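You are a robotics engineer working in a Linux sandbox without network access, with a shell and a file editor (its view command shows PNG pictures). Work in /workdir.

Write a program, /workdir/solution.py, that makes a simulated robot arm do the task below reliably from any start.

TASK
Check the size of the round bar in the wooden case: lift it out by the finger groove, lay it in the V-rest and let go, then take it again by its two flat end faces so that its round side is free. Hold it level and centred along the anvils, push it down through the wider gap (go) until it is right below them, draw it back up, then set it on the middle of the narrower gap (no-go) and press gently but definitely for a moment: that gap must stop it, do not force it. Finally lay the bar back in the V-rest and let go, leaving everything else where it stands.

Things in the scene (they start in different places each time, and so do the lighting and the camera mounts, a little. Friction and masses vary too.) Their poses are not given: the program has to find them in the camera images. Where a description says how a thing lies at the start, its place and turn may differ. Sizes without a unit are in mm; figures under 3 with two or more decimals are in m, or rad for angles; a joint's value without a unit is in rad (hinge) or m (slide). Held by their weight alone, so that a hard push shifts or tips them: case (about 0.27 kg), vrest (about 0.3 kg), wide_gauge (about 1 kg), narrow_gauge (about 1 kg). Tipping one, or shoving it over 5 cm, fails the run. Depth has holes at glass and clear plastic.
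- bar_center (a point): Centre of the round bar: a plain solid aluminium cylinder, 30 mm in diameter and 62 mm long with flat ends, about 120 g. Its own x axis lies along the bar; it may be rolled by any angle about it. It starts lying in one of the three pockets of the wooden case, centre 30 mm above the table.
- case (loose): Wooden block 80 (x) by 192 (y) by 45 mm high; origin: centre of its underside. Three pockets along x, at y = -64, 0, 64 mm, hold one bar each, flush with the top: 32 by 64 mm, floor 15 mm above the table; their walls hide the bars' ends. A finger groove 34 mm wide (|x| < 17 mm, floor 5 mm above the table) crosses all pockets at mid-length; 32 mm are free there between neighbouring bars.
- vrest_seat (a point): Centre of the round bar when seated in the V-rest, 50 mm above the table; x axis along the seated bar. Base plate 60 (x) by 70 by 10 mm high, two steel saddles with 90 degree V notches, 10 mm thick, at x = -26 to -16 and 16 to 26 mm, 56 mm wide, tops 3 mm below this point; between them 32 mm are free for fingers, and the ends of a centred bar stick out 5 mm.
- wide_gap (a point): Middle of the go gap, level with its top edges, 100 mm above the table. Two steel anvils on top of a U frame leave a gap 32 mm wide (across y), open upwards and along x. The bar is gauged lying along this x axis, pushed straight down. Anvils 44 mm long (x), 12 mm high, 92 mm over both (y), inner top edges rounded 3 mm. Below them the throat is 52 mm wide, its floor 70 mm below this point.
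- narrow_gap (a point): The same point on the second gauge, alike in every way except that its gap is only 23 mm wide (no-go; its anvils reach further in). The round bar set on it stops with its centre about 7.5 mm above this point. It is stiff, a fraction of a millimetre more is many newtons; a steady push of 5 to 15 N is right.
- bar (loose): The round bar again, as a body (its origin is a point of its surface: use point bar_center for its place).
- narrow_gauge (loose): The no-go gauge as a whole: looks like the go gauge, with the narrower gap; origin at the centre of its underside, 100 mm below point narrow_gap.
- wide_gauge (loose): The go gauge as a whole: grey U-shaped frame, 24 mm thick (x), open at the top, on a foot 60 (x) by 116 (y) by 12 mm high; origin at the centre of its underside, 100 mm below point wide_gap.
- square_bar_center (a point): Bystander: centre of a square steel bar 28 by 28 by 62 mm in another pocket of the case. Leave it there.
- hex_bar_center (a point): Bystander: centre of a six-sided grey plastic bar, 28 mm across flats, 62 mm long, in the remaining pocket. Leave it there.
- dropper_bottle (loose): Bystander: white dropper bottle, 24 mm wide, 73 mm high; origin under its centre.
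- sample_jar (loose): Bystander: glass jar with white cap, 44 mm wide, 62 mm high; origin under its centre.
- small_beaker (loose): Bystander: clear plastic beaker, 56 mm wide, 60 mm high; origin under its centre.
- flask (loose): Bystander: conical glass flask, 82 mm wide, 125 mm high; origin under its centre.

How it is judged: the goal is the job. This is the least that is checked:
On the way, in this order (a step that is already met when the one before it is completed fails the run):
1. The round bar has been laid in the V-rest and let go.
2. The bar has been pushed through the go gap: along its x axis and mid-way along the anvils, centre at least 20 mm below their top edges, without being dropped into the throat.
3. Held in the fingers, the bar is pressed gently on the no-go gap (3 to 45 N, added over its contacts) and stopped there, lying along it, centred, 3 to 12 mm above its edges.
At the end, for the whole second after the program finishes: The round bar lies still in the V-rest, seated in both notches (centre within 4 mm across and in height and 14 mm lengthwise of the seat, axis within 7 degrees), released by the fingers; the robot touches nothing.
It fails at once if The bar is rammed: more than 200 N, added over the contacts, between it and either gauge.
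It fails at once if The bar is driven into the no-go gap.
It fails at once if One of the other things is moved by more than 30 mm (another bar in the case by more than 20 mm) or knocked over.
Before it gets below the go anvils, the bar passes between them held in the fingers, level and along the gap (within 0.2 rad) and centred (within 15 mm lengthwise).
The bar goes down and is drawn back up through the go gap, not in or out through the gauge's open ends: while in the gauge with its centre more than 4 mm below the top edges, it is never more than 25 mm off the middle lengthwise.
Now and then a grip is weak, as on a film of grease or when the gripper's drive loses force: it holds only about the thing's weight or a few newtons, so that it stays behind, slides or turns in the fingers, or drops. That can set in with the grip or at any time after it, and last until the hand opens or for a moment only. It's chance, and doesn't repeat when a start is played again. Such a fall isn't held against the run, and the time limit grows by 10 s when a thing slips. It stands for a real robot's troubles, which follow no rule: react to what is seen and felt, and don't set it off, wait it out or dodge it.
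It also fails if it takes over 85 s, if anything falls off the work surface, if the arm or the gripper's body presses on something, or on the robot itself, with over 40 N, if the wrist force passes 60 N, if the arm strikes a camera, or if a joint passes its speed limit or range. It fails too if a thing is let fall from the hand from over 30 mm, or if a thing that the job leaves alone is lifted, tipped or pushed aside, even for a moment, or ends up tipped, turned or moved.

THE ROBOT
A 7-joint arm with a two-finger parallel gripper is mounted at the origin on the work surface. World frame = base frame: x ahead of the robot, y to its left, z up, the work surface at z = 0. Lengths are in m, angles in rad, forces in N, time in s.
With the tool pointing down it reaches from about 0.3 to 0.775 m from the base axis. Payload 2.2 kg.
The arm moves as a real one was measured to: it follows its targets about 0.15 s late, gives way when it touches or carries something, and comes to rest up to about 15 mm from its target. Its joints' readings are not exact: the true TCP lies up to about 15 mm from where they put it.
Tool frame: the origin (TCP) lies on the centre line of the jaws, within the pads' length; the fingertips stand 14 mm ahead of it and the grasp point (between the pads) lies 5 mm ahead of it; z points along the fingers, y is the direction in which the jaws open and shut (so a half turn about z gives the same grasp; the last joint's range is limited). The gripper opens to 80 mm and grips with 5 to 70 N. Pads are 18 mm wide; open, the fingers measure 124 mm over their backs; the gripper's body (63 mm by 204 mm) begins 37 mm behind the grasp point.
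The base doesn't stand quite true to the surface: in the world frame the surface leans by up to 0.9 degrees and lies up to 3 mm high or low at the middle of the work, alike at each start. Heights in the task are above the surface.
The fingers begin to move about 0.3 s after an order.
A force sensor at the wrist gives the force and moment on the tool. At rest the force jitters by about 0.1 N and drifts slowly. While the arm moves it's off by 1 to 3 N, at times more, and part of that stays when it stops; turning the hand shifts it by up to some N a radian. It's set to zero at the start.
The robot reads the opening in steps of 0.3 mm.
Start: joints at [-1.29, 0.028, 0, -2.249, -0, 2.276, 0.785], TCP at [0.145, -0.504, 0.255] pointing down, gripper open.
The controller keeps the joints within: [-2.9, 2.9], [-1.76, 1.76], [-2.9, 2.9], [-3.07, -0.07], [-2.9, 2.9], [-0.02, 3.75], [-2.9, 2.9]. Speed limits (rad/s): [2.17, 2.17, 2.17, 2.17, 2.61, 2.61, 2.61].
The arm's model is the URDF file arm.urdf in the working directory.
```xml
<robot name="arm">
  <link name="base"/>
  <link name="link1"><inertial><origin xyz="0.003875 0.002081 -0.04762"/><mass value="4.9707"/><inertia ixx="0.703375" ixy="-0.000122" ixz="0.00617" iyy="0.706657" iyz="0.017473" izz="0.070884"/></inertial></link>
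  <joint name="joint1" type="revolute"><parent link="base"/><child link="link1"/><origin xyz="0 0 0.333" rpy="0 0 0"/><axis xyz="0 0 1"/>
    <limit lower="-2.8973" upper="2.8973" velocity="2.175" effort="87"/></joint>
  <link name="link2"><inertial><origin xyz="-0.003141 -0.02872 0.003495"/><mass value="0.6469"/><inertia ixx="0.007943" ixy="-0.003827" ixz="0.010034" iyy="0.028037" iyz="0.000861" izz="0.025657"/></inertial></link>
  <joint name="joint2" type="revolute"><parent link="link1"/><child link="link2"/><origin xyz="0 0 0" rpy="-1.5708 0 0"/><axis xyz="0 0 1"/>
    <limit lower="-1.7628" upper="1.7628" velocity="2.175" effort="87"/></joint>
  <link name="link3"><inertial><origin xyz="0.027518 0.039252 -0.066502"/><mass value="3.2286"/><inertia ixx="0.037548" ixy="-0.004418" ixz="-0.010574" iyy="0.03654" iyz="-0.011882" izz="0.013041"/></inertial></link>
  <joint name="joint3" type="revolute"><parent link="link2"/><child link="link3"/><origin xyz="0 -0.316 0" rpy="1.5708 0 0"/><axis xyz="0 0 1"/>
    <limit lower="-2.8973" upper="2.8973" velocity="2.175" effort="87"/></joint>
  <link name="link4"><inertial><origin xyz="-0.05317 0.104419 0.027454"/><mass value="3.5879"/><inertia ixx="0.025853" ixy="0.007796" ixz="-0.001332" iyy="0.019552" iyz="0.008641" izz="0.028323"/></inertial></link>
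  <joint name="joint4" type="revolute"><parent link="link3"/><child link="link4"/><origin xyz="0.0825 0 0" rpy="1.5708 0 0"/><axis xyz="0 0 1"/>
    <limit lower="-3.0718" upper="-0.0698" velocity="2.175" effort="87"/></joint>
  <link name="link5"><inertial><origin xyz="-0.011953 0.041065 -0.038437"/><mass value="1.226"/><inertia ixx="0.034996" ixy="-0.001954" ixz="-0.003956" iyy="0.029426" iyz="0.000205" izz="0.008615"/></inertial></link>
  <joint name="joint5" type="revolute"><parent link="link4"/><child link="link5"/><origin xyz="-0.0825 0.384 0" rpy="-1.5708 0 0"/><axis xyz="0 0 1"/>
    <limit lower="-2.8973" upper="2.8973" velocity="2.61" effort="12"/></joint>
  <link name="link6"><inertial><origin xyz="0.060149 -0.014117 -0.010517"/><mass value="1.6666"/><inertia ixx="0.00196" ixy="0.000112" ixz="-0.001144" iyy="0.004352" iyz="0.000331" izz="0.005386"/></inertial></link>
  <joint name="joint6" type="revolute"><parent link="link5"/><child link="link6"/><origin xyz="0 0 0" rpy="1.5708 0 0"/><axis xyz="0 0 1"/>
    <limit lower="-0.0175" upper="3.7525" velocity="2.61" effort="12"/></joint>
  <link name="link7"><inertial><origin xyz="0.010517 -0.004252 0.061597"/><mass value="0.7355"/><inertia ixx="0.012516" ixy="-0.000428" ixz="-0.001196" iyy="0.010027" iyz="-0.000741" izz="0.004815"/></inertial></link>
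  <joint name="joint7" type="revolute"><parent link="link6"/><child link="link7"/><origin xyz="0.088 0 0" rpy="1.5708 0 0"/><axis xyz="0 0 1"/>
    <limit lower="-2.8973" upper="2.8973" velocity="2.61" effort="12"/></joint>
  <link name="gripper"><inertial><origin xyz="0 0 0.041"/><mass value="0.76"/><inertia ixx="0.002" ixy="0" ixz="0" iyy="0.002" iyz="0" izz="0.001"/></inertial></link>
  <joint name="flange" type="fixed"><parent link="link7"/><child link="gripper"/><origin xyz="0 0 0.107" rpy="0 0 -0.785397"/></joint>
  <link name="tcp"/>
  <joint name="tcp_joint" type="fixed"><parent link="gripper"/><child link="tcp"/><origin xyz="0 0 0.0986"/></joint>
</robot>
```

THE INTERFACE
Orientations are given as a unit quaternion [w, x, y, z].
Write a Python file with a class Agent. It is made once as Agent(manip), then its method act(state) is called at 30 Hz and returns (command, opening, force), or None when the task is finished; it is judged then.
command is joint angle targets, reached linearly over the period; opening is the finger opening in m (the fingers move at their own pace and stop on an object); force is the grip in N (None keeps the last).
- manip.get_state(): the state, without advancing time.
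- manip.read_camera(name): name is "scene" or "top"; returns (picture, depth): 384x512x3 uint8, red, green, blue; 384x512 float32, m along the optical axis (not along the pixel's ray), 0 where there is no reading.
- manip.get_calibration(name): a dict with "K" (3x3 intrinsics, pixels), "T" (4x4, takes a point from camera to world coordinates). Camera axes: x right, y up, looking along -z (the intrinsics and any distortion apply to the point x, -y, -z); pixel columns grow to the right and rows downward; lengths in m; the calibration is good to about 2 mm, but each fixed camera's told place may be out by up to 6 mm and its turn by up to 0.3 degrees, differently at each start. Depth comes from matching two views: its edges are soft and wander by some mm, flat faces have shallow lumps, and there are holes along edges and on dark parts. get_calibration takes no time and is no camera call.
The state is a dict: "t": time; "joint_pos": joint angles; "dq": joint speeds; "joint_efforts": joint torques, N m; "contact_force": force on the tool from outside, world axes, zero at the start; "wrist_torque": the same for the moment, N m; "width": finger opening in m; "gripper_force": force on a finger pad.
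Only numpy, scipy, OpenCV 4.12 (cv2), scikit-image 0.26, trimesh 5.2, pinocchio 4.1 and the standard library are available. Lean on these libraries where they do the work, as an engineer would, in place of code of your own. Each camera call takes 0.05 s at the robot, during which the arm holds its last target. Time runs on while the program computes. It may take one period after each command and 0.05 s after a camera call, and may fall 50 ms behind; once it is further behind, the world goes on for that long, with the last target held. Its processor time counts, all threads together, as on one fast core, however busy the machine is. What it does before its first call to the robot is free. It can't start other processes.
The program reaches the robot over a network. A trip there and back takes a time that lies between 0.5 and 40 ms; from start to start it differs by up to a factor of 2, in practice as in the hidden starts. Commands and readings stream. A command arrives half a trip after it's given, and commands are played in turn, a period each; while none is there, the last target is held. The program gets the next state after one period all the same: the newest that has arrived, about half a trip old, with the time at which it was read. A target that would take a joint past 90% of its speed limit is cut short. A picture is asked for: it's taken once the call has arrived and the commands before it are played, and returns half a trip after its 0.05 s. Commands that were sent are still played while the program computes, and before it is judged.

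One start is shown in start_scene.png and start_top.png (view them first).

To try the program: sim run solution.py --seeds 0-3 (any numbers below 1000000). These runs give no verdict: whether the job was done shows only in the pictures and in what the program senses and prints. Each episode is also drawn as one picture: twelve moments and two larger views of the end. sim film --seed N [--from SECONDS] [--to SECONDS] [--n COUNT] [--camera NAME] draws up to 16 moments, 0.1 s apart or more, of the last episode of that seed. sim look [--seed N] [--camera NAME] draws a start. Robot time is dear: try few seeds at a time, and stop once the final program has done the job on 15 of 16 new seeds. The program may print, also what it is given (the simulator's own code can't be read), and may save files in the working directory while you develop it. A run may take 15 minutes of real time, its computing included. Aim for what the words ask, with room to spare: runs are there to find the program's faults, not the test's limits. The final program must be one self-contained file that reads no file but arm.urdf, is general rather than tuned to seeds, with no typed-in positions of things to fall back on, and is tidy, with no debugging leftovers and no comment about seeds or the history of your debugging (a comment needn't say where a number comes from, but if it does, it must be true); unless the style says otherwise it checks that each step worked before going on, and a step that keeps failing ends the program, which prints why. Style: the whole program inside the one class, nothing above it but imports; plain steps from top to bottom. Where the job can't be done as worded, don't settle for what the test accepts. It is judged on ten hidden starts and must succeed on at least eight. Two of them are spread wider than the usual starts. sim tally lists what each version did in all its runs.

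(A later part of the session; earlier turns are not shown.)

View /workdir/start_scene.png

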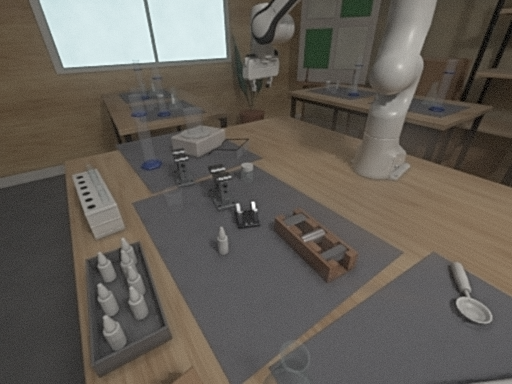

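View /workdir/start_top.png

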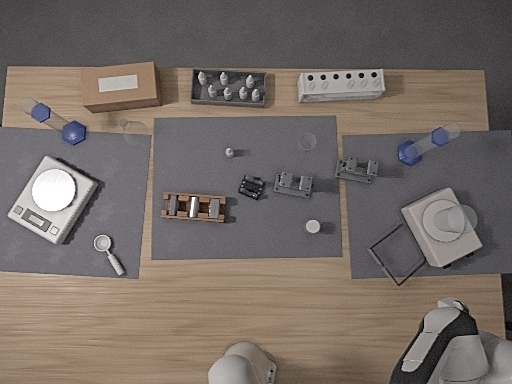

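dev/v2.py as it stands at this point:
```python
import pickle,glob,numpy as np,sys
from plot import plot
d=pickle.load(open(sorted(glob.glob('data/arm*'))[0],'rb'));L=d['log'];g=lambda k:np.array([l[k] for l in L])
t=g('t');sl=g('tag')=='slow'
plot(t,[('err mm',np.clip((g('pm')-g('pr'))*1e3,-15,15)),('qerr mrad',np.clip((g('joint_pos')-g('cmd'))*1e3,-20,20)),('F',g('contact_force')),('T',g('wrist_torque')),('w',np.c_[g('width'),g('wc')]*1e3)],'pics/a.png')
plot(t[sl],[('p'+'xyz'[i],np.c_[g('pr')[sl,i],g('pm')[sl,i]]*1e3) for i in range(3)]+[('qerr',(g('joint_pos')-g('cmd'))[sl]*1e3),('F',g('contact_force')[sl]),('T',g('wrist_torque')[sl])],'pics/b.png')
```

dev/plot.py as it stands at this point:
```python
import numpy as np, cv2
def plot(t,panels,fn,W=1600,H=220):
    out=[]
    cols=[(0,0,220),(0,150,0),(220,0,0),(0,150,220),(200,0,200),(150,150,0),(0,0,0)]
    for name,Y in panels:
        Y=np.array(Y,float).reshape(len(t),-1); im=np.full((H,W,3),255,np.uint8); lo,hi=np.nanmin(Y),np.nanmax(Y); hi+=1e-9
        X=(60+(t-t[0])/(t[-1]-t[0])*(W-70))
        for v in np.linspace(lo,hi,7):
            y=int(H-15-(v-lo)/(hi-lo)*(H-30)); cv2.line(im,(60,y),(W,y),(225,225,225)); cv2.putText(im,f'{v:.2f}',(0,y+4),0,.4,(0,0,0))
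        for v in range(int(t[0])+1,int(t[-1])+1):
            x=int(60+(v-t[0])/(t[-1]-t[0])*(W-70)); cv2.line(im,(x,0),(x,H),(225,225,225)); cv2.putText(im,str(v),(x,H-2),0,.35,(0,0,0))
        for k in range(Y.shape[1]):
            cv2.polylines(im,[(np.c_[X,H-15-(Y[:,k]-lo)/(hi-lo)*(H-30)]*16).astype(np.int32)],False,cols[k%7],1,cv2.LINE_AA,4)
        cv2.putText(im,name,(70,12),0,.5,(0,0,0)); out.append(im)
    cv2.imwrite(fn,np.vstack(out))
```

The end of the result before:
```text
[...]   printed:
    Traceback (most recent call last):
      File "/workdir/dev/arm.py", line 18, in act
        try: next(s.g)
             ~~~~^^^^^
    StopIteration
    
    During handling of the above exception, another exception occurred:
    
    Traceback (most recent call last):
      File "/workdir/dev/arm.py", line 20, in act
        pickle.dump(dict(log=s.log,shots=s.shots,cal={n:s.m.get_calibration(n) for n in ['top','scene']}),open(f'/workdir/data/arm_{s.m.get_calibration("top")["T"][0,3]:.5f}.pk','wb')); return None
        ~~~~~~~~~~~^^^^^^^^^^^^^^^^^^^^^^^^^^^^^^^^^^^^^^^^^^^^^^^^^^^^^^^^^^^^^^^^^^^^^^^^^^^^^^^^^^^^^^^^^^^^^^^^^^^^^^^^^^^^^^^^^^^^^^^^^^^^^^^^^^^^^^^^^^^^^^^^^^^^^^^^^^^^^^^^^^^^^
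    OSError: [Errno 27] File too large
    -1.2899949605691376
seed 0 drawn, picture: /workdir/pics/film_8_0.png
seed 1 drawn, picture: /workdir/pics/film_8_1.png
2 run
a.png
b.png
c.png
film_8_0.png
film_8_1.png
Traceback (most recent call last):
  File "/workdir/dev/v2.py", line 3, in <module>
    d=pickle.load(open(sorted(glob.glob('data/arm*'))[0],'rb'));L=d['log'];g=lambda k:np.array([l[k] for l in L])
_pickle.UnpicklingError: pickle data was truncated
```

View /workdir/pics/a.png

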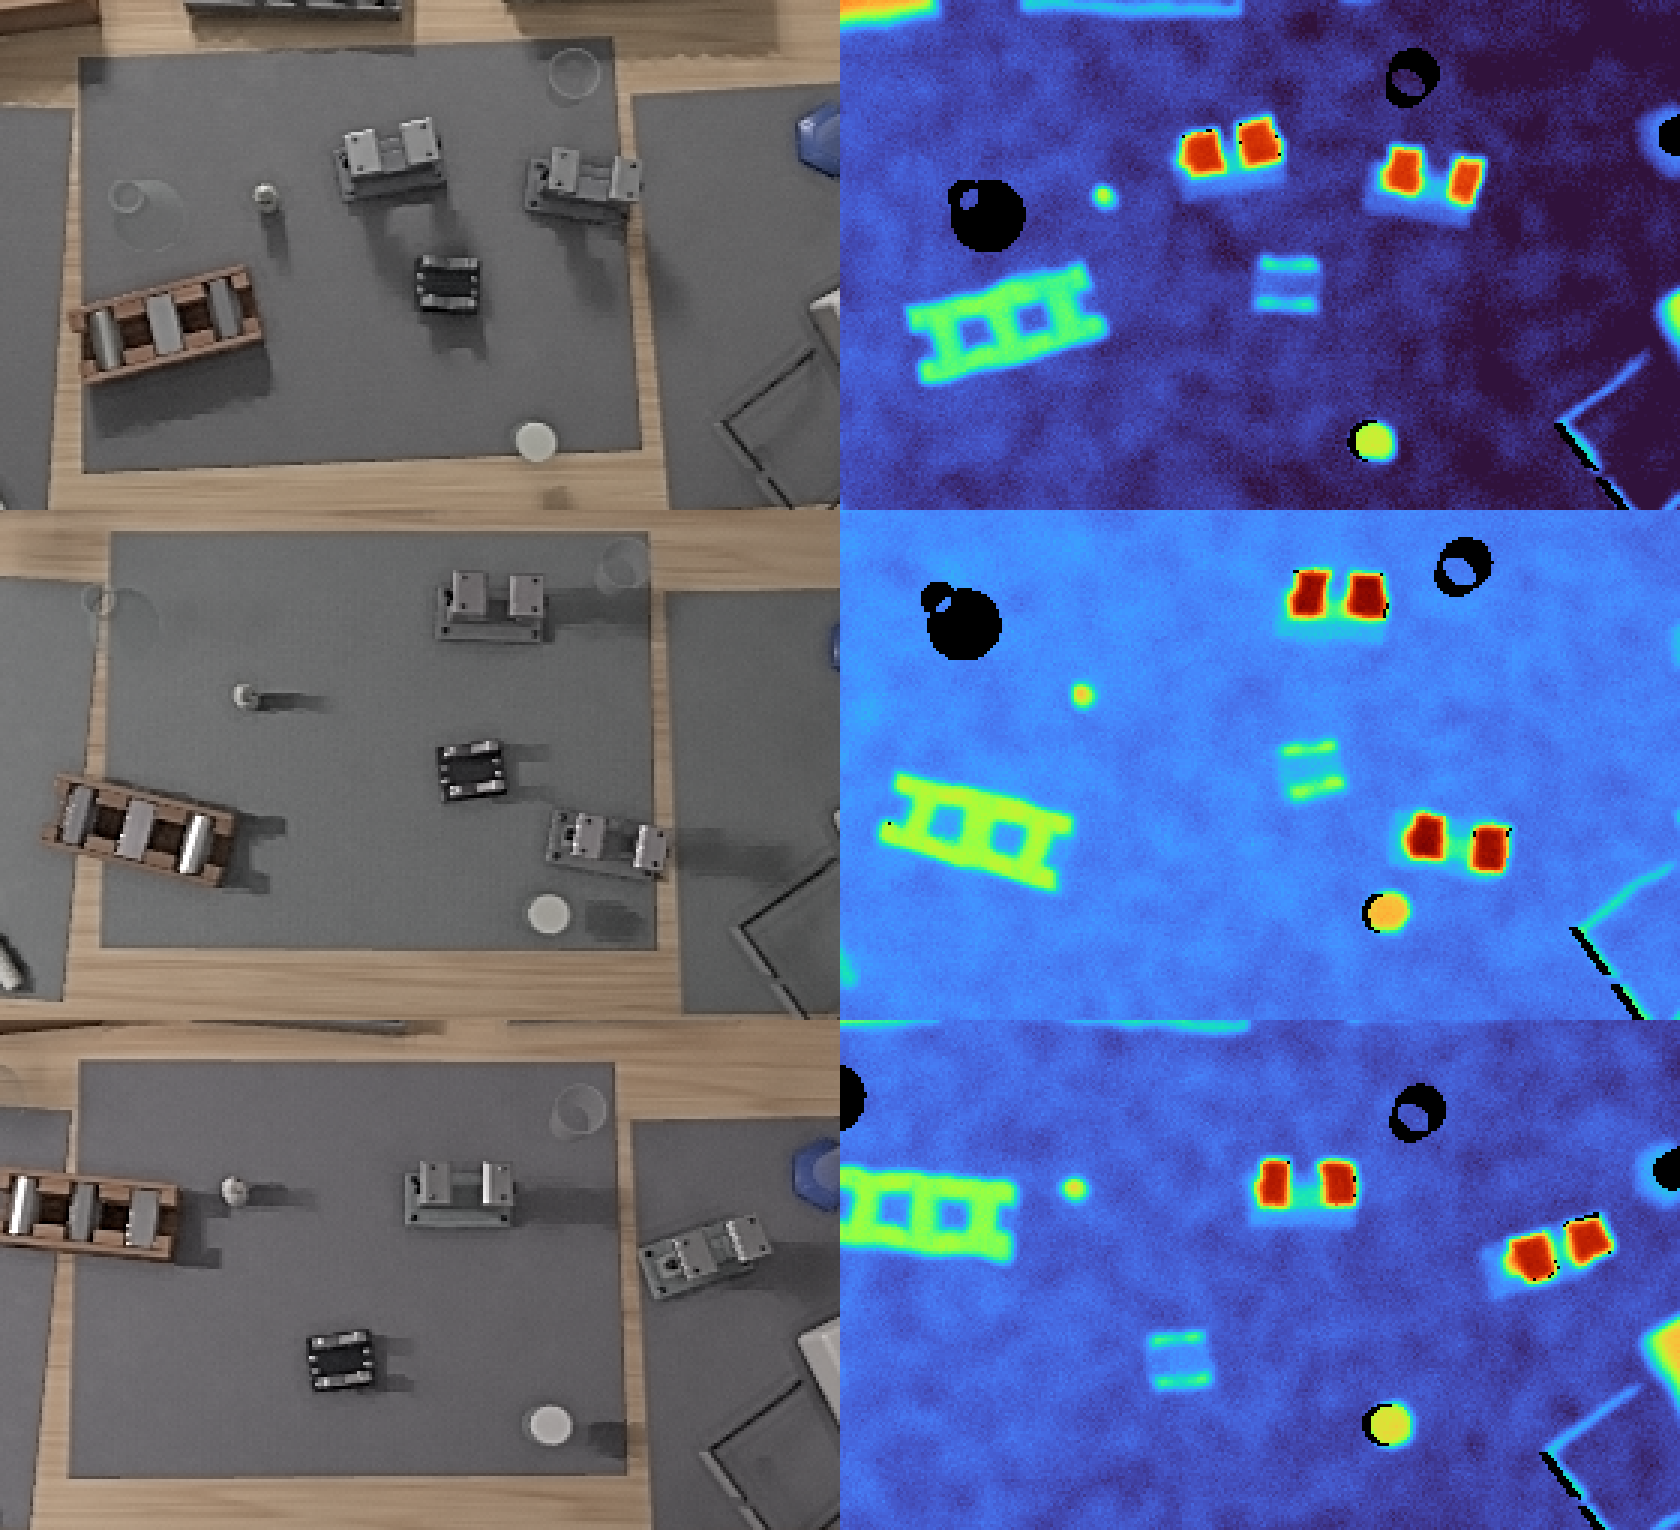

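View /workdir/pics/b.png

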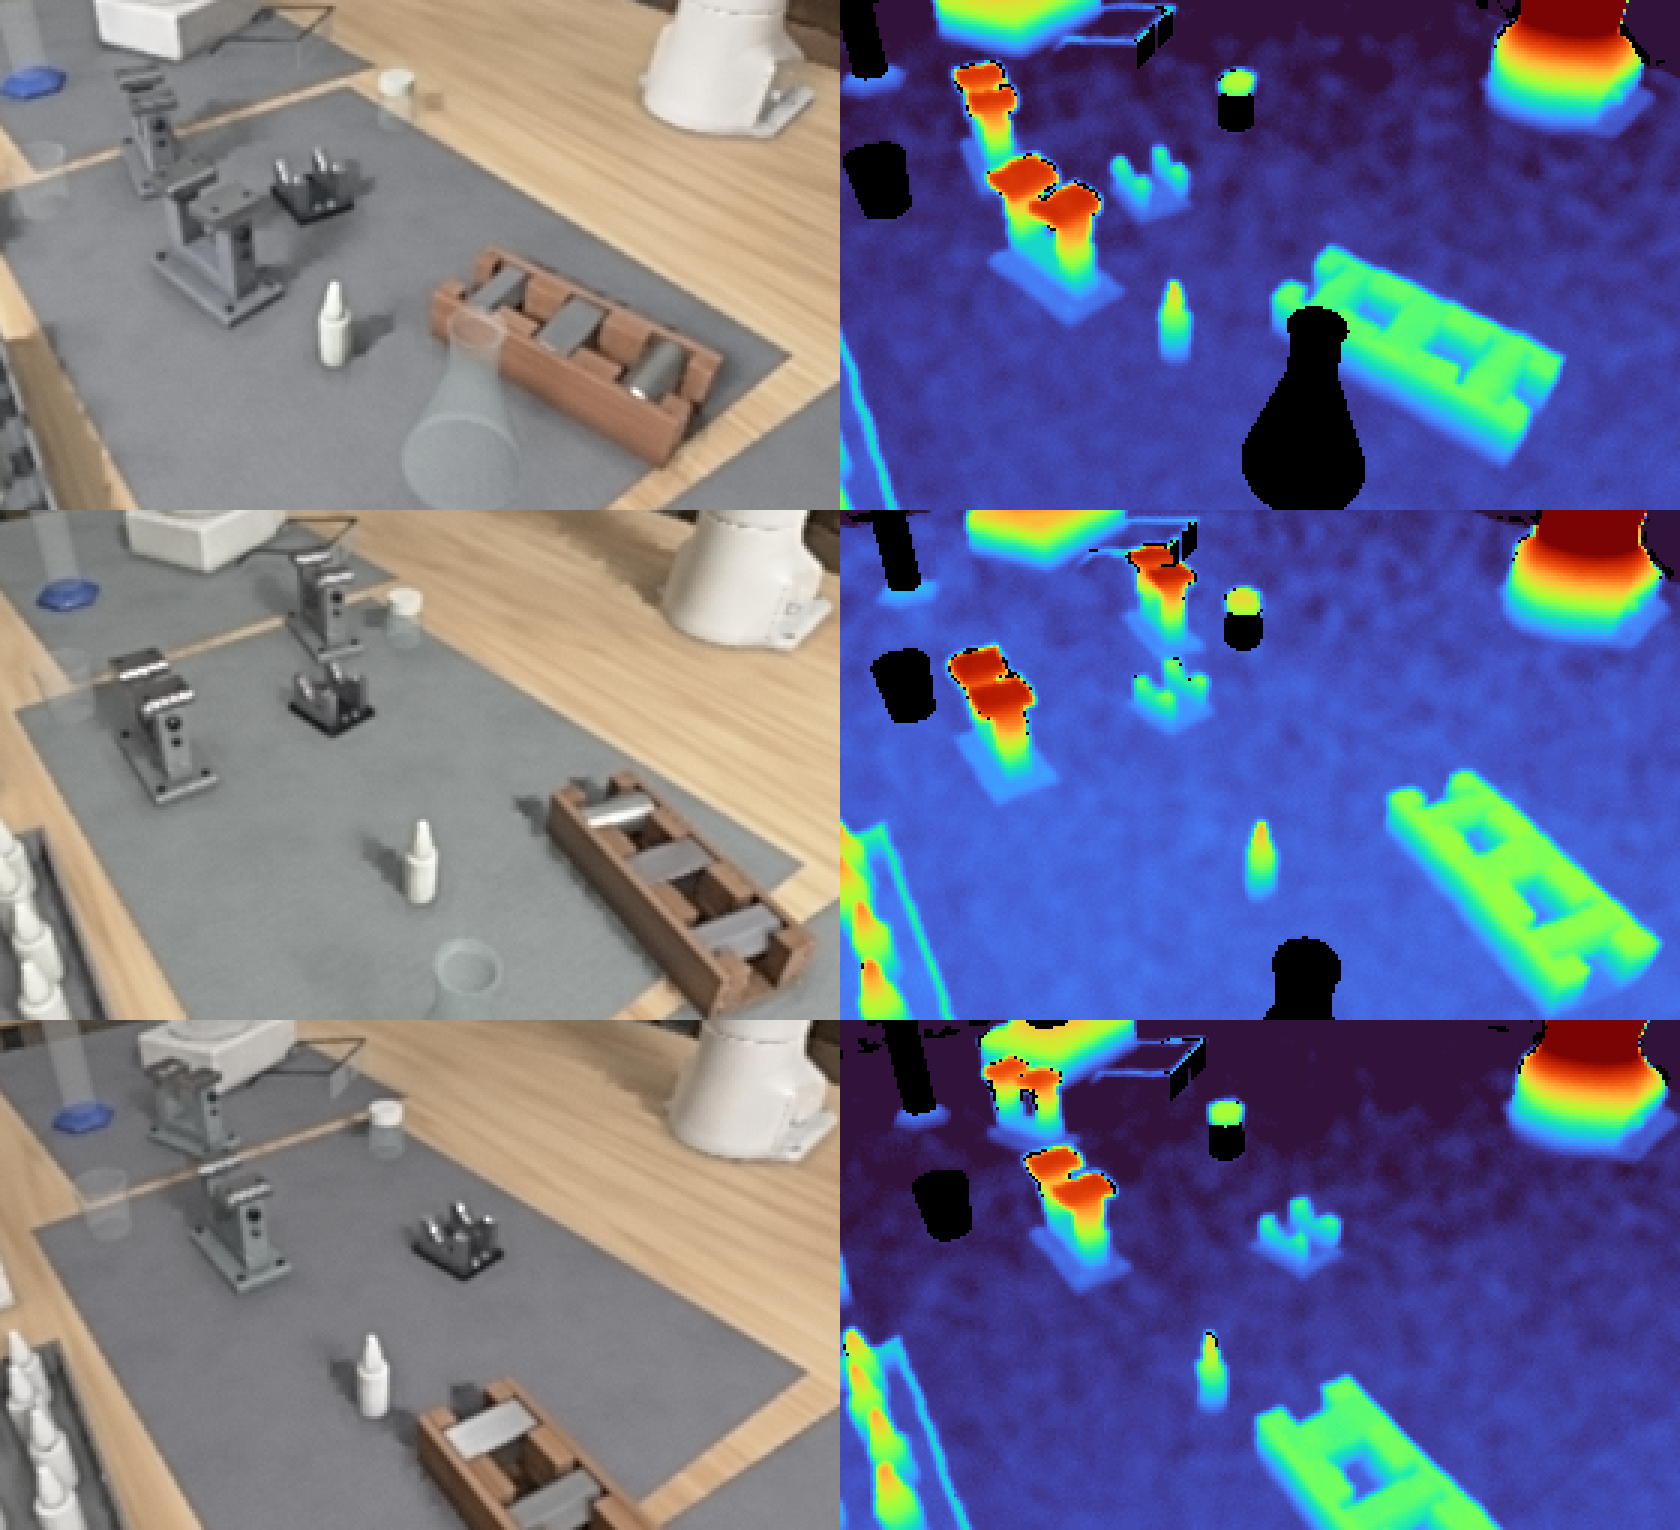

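```bash
cd /workdir; ls -l data; cat > dev/rec.py <<'E'
import pickle,glob
caps=[pickle.load(open(f,'rb')) for f in glob.glob('data/cap*')]
for f in glob.glob('data/arm_*'):
    u=pickle._Unpickler(open(f,'rb'))
    try:u.load()
    except Exception as e: print(repr(e))
    vals=list(u.memo.values())
    log=[v for v in vals if isinstance(v,dict) and 'cmd' in v]
    shots=[v for v in vals if isinstance(v,dict) and 'st' in v]
    x=float(f[9:-3]); c=[c for c in caps if abs(c['top']['cal']['T'][0,3]-x)<1e-4][0]
    print(len(log),len(shots))
    pickle.dump(dict(log=log,shots=shots,cal={n:c[n]['cal'] for n in c}),open(f.replace('arm_','rec_'),'wb'))
E
python dev/rec.py; sed -i 's/data\/arm/data\/rec/' dev/v2.py; python dev/v2.py
```

View /workdir/pics/film_8_0.png

```text
total 227864
-rw-r--r-- 1 agent agent 67108864 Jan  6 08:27 arm_0.36626.pk
-rw-r--r-- 1 agent agent 67108864 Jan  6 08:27 arm_0.38384.pk
-rw-r--r-- 1 agent agent 16517009 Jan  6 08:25 cap_1799223938.345.pk
-rw-r--r-- 1 agent agent 16517009 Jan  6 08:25 cap_1799223938.557.pk
-rw-r--r-- 1 agent agent 16517009 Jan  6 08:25 cap_1799223938.658.pk
-rw-r--r-- 1 agent agent 16517009 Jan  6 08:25 cap_1799223938.692.pk
-rw-r--r-- 1 agent agent 16517009 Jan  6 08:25 cap_1799223944.232.pk
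-rw-r--r-- 1 agent agent 16517009 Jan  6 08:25 cap_1799223944.377.pk
EOFError()
1035 8
EOFError()
1035 8
```

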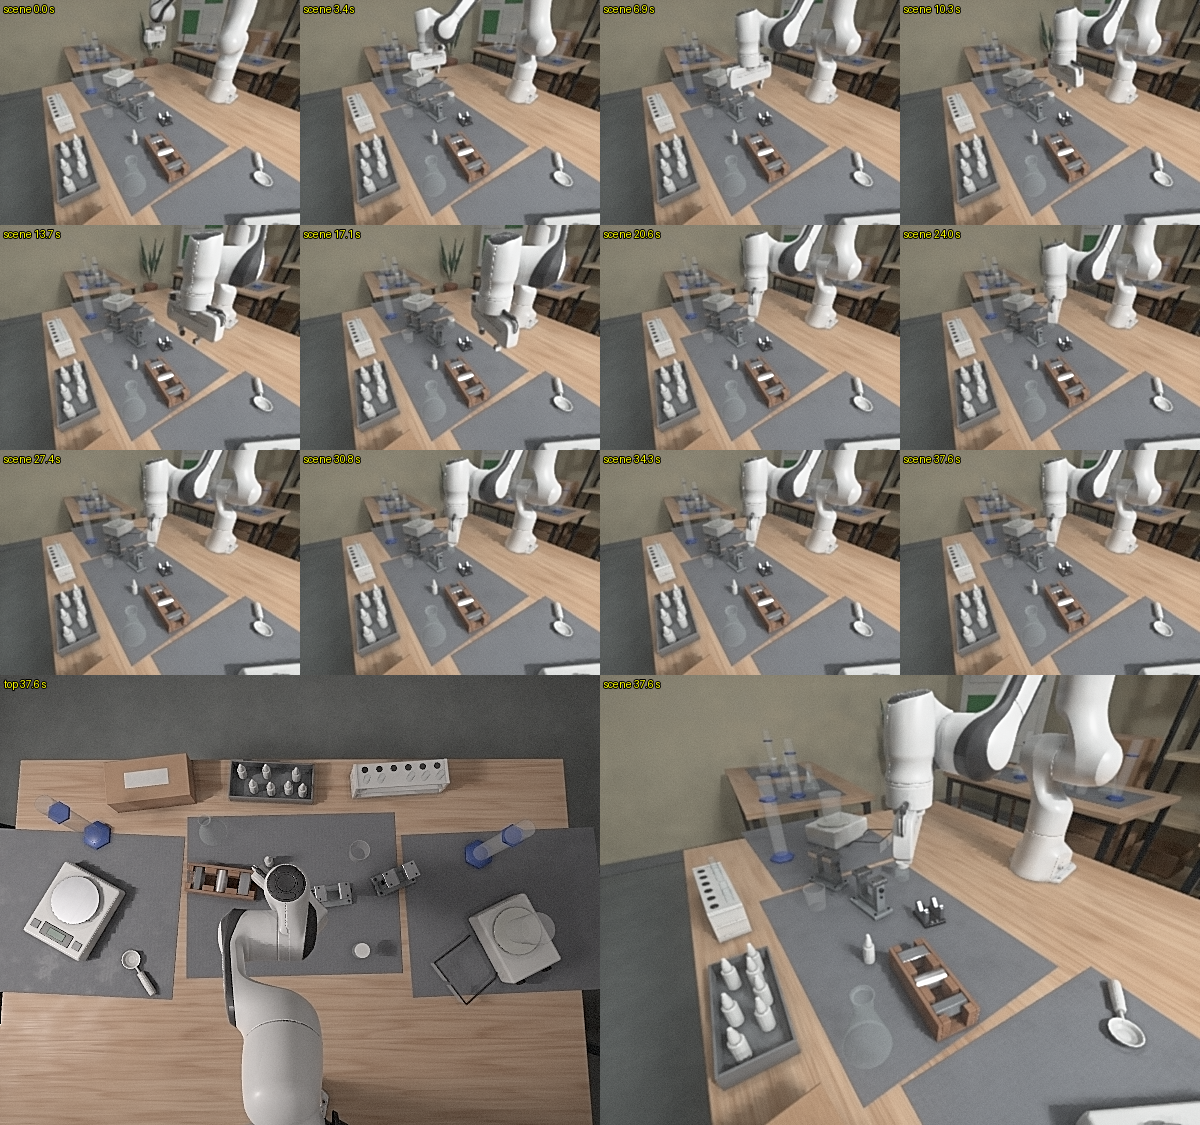

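View /workdir/pics/a.png

View /workdir/pics/b.png

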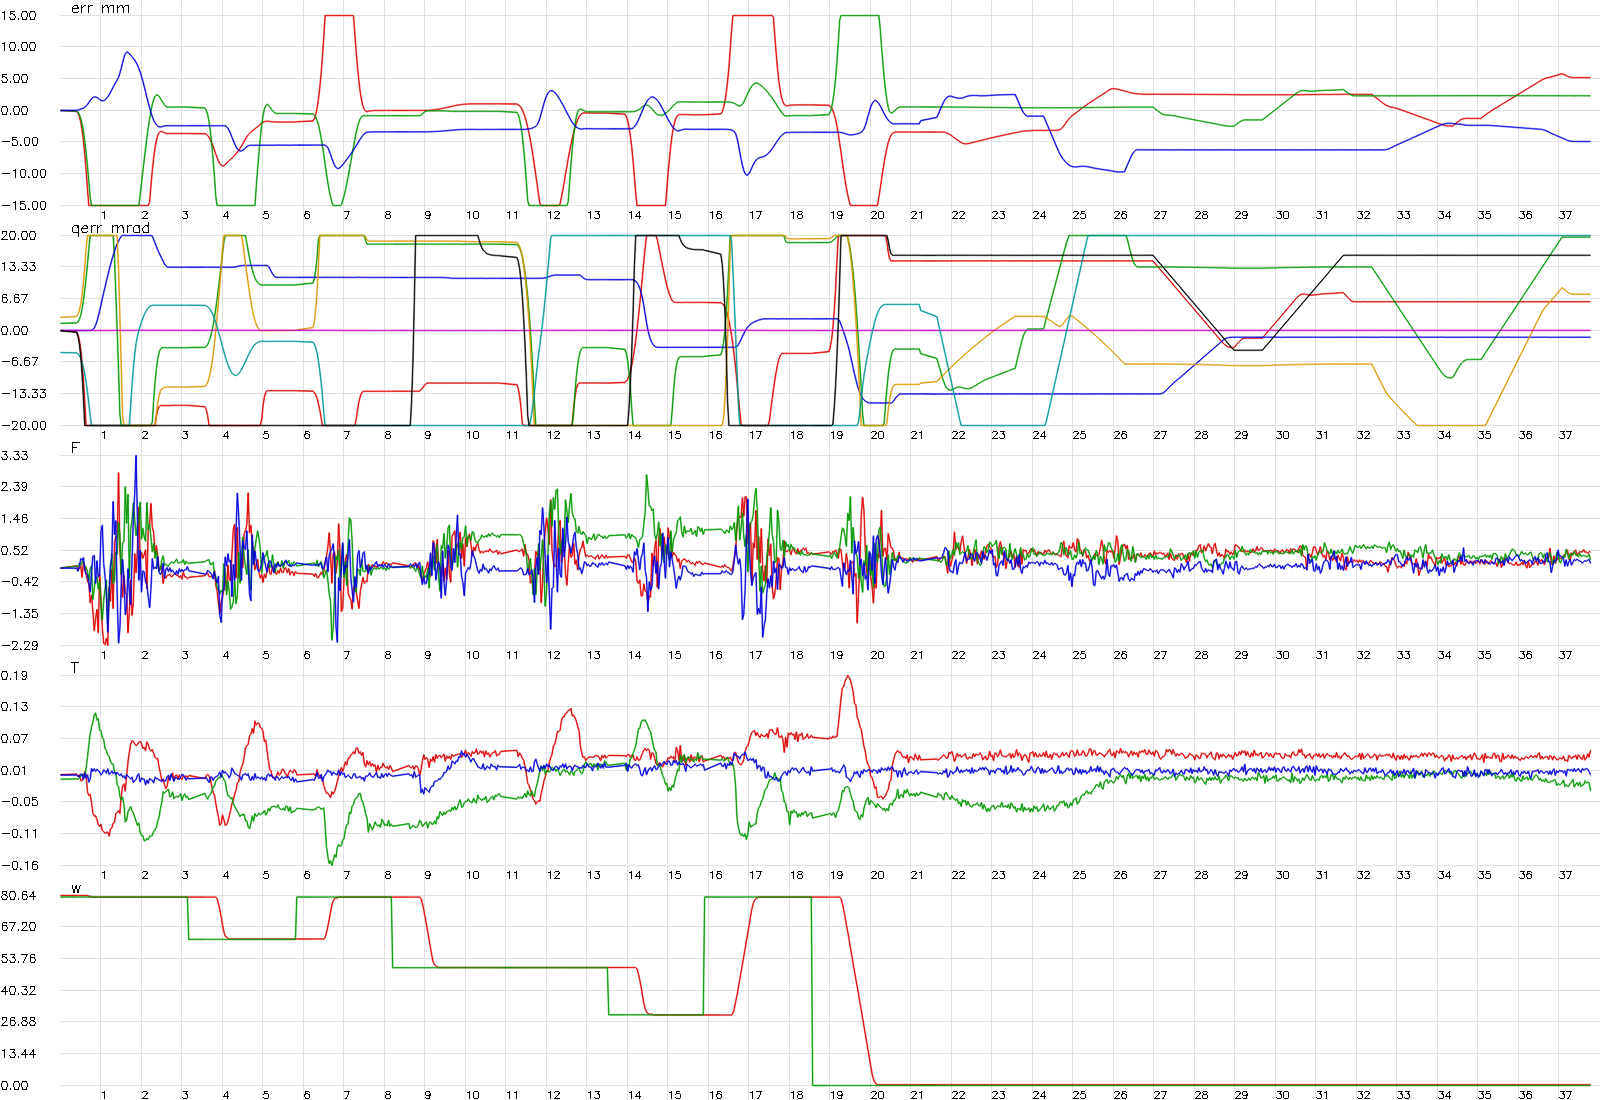

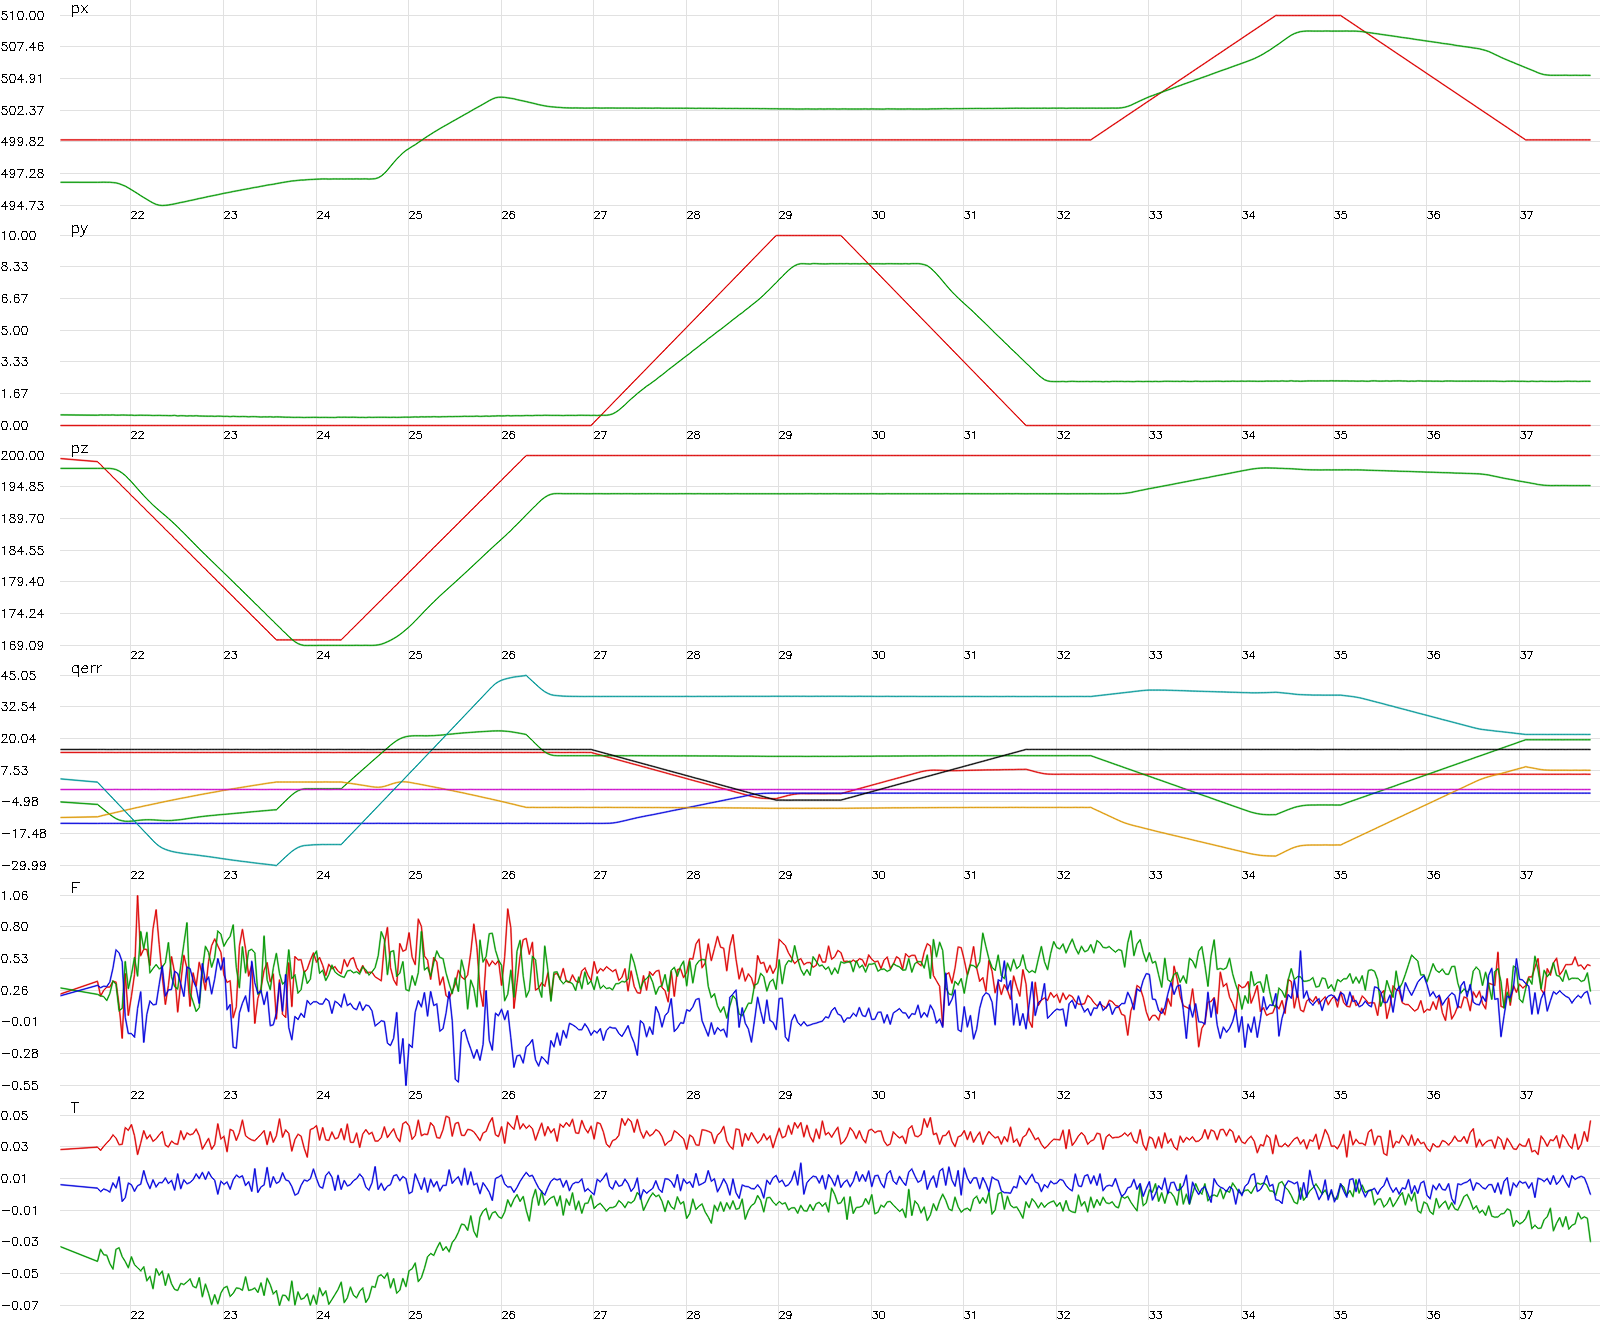

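```bash
cd /workdir; rm data/arm_*; cat > dev/id.py <<'E'
import pickle,glob,numpy as np,pinocchio as pin
from plot import plot
from scipy.optimize import least_squares
np.set_printoptions(precision=3,suppress=True,linewidth=150)
m=pin.buildModelFromUrdf('arm.urdf');D=m.createData();f=m.getFrameId('tcp')
for fn in sorted(glob.glob('data/rec*')):
    d=pickle.load(open(fn,'rb'));L=d['log'];g=lambda k:np.array([l[k] for l in L])
    t,q,dq,tau,cmd=g('t'),g('joint_pos'),g('dq'),g('joint_efforts'),g('cmd')
    G=np.array([pin.computeGeneralizedGravity(m,D,x).copy() for x in q]); r=tau-G
    J=np.array([pin.computeFrameJacobian(m,D,x,f,pin.LOCAL_WORLD_ALIGNED) for x in q])
    ok=np.convolve(np.abs(np.gradient(t)-1/30)>.01,np.ones(15),'same')==0
    def model(x):
        c=np.array([np.interp(t-x[0],t,cmd[:,i]) for i in range(7)]).T; e=c-q
        Jp=J.copy(); Jp[:,2]+=0; Jp[:,0]+=J[:,4]*x[19]; Jp[:,1]-=J[:,3]*x[19]
        Kx=np.r_[[x[15]]*3,[x[16]]*3];Dx=np.r_[[x[17]]*3,[x[18]]*3]
        return x[1:8]*e-x[8:15]*dq+np.einsum('nij,ni->nj',Jp,Kx*np.einsum('nij,nj->ni',Jp,e)-Dx*np.einsum('nij,nj->ni',Jp,dq))+x[20:27]
    s=least_squares(lambda x:(model(x)-r)[ok].ravel(),np.r_[.05,[30]*7,[3]*7,700,15,37,2,0,[0]*7],loss='soft_l1',f_scale=.1)
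    x=s.x;print(x[0],x[1:8],x[8:15],x[15:20],x[20:],(model(x)-r)[ok].std(0),sep='\n')
    M=model(x)
plot(t,[(f'j{i+1}',np.c_[r[:,i],M[:,i],np.clip(dq[:,i]*30,-1,1)]) for i in range(7)],'pics/a.png',H=190)
E
python dev/id.py
```

View /workdir/pics/a.png

```text
0.1160998042714933
[ 39.706  30.141  50.207  26.054 186.997  25.207  10.11 ]
[ 4.602  6.221  4.316  5.388 -1.784  1.775  0.966]
[732.207  14.984  34.638   1.908   0.096]
[-0.189 -0.035 -0.16  -0.229  0.018 -0.074 -0.101]
[0.056 0.06  0.056 0.048 0.021 0.025 0.021]
0.11610830563180201
[ 39.92   29.858  50.088  25.843 237.159  25.197  10.054]
[ 4.638  6.18   4.576  5.369 -1.928  1.764  0.963]
[734.678  15.062  34.725   1.917   0.096]
[-0.19  -0.03  -0.16  -0.235  0.019 -0.076 -0.102]
[0.057 0.058 0.056 0.048 0.021 0.025 0.02 ]
```

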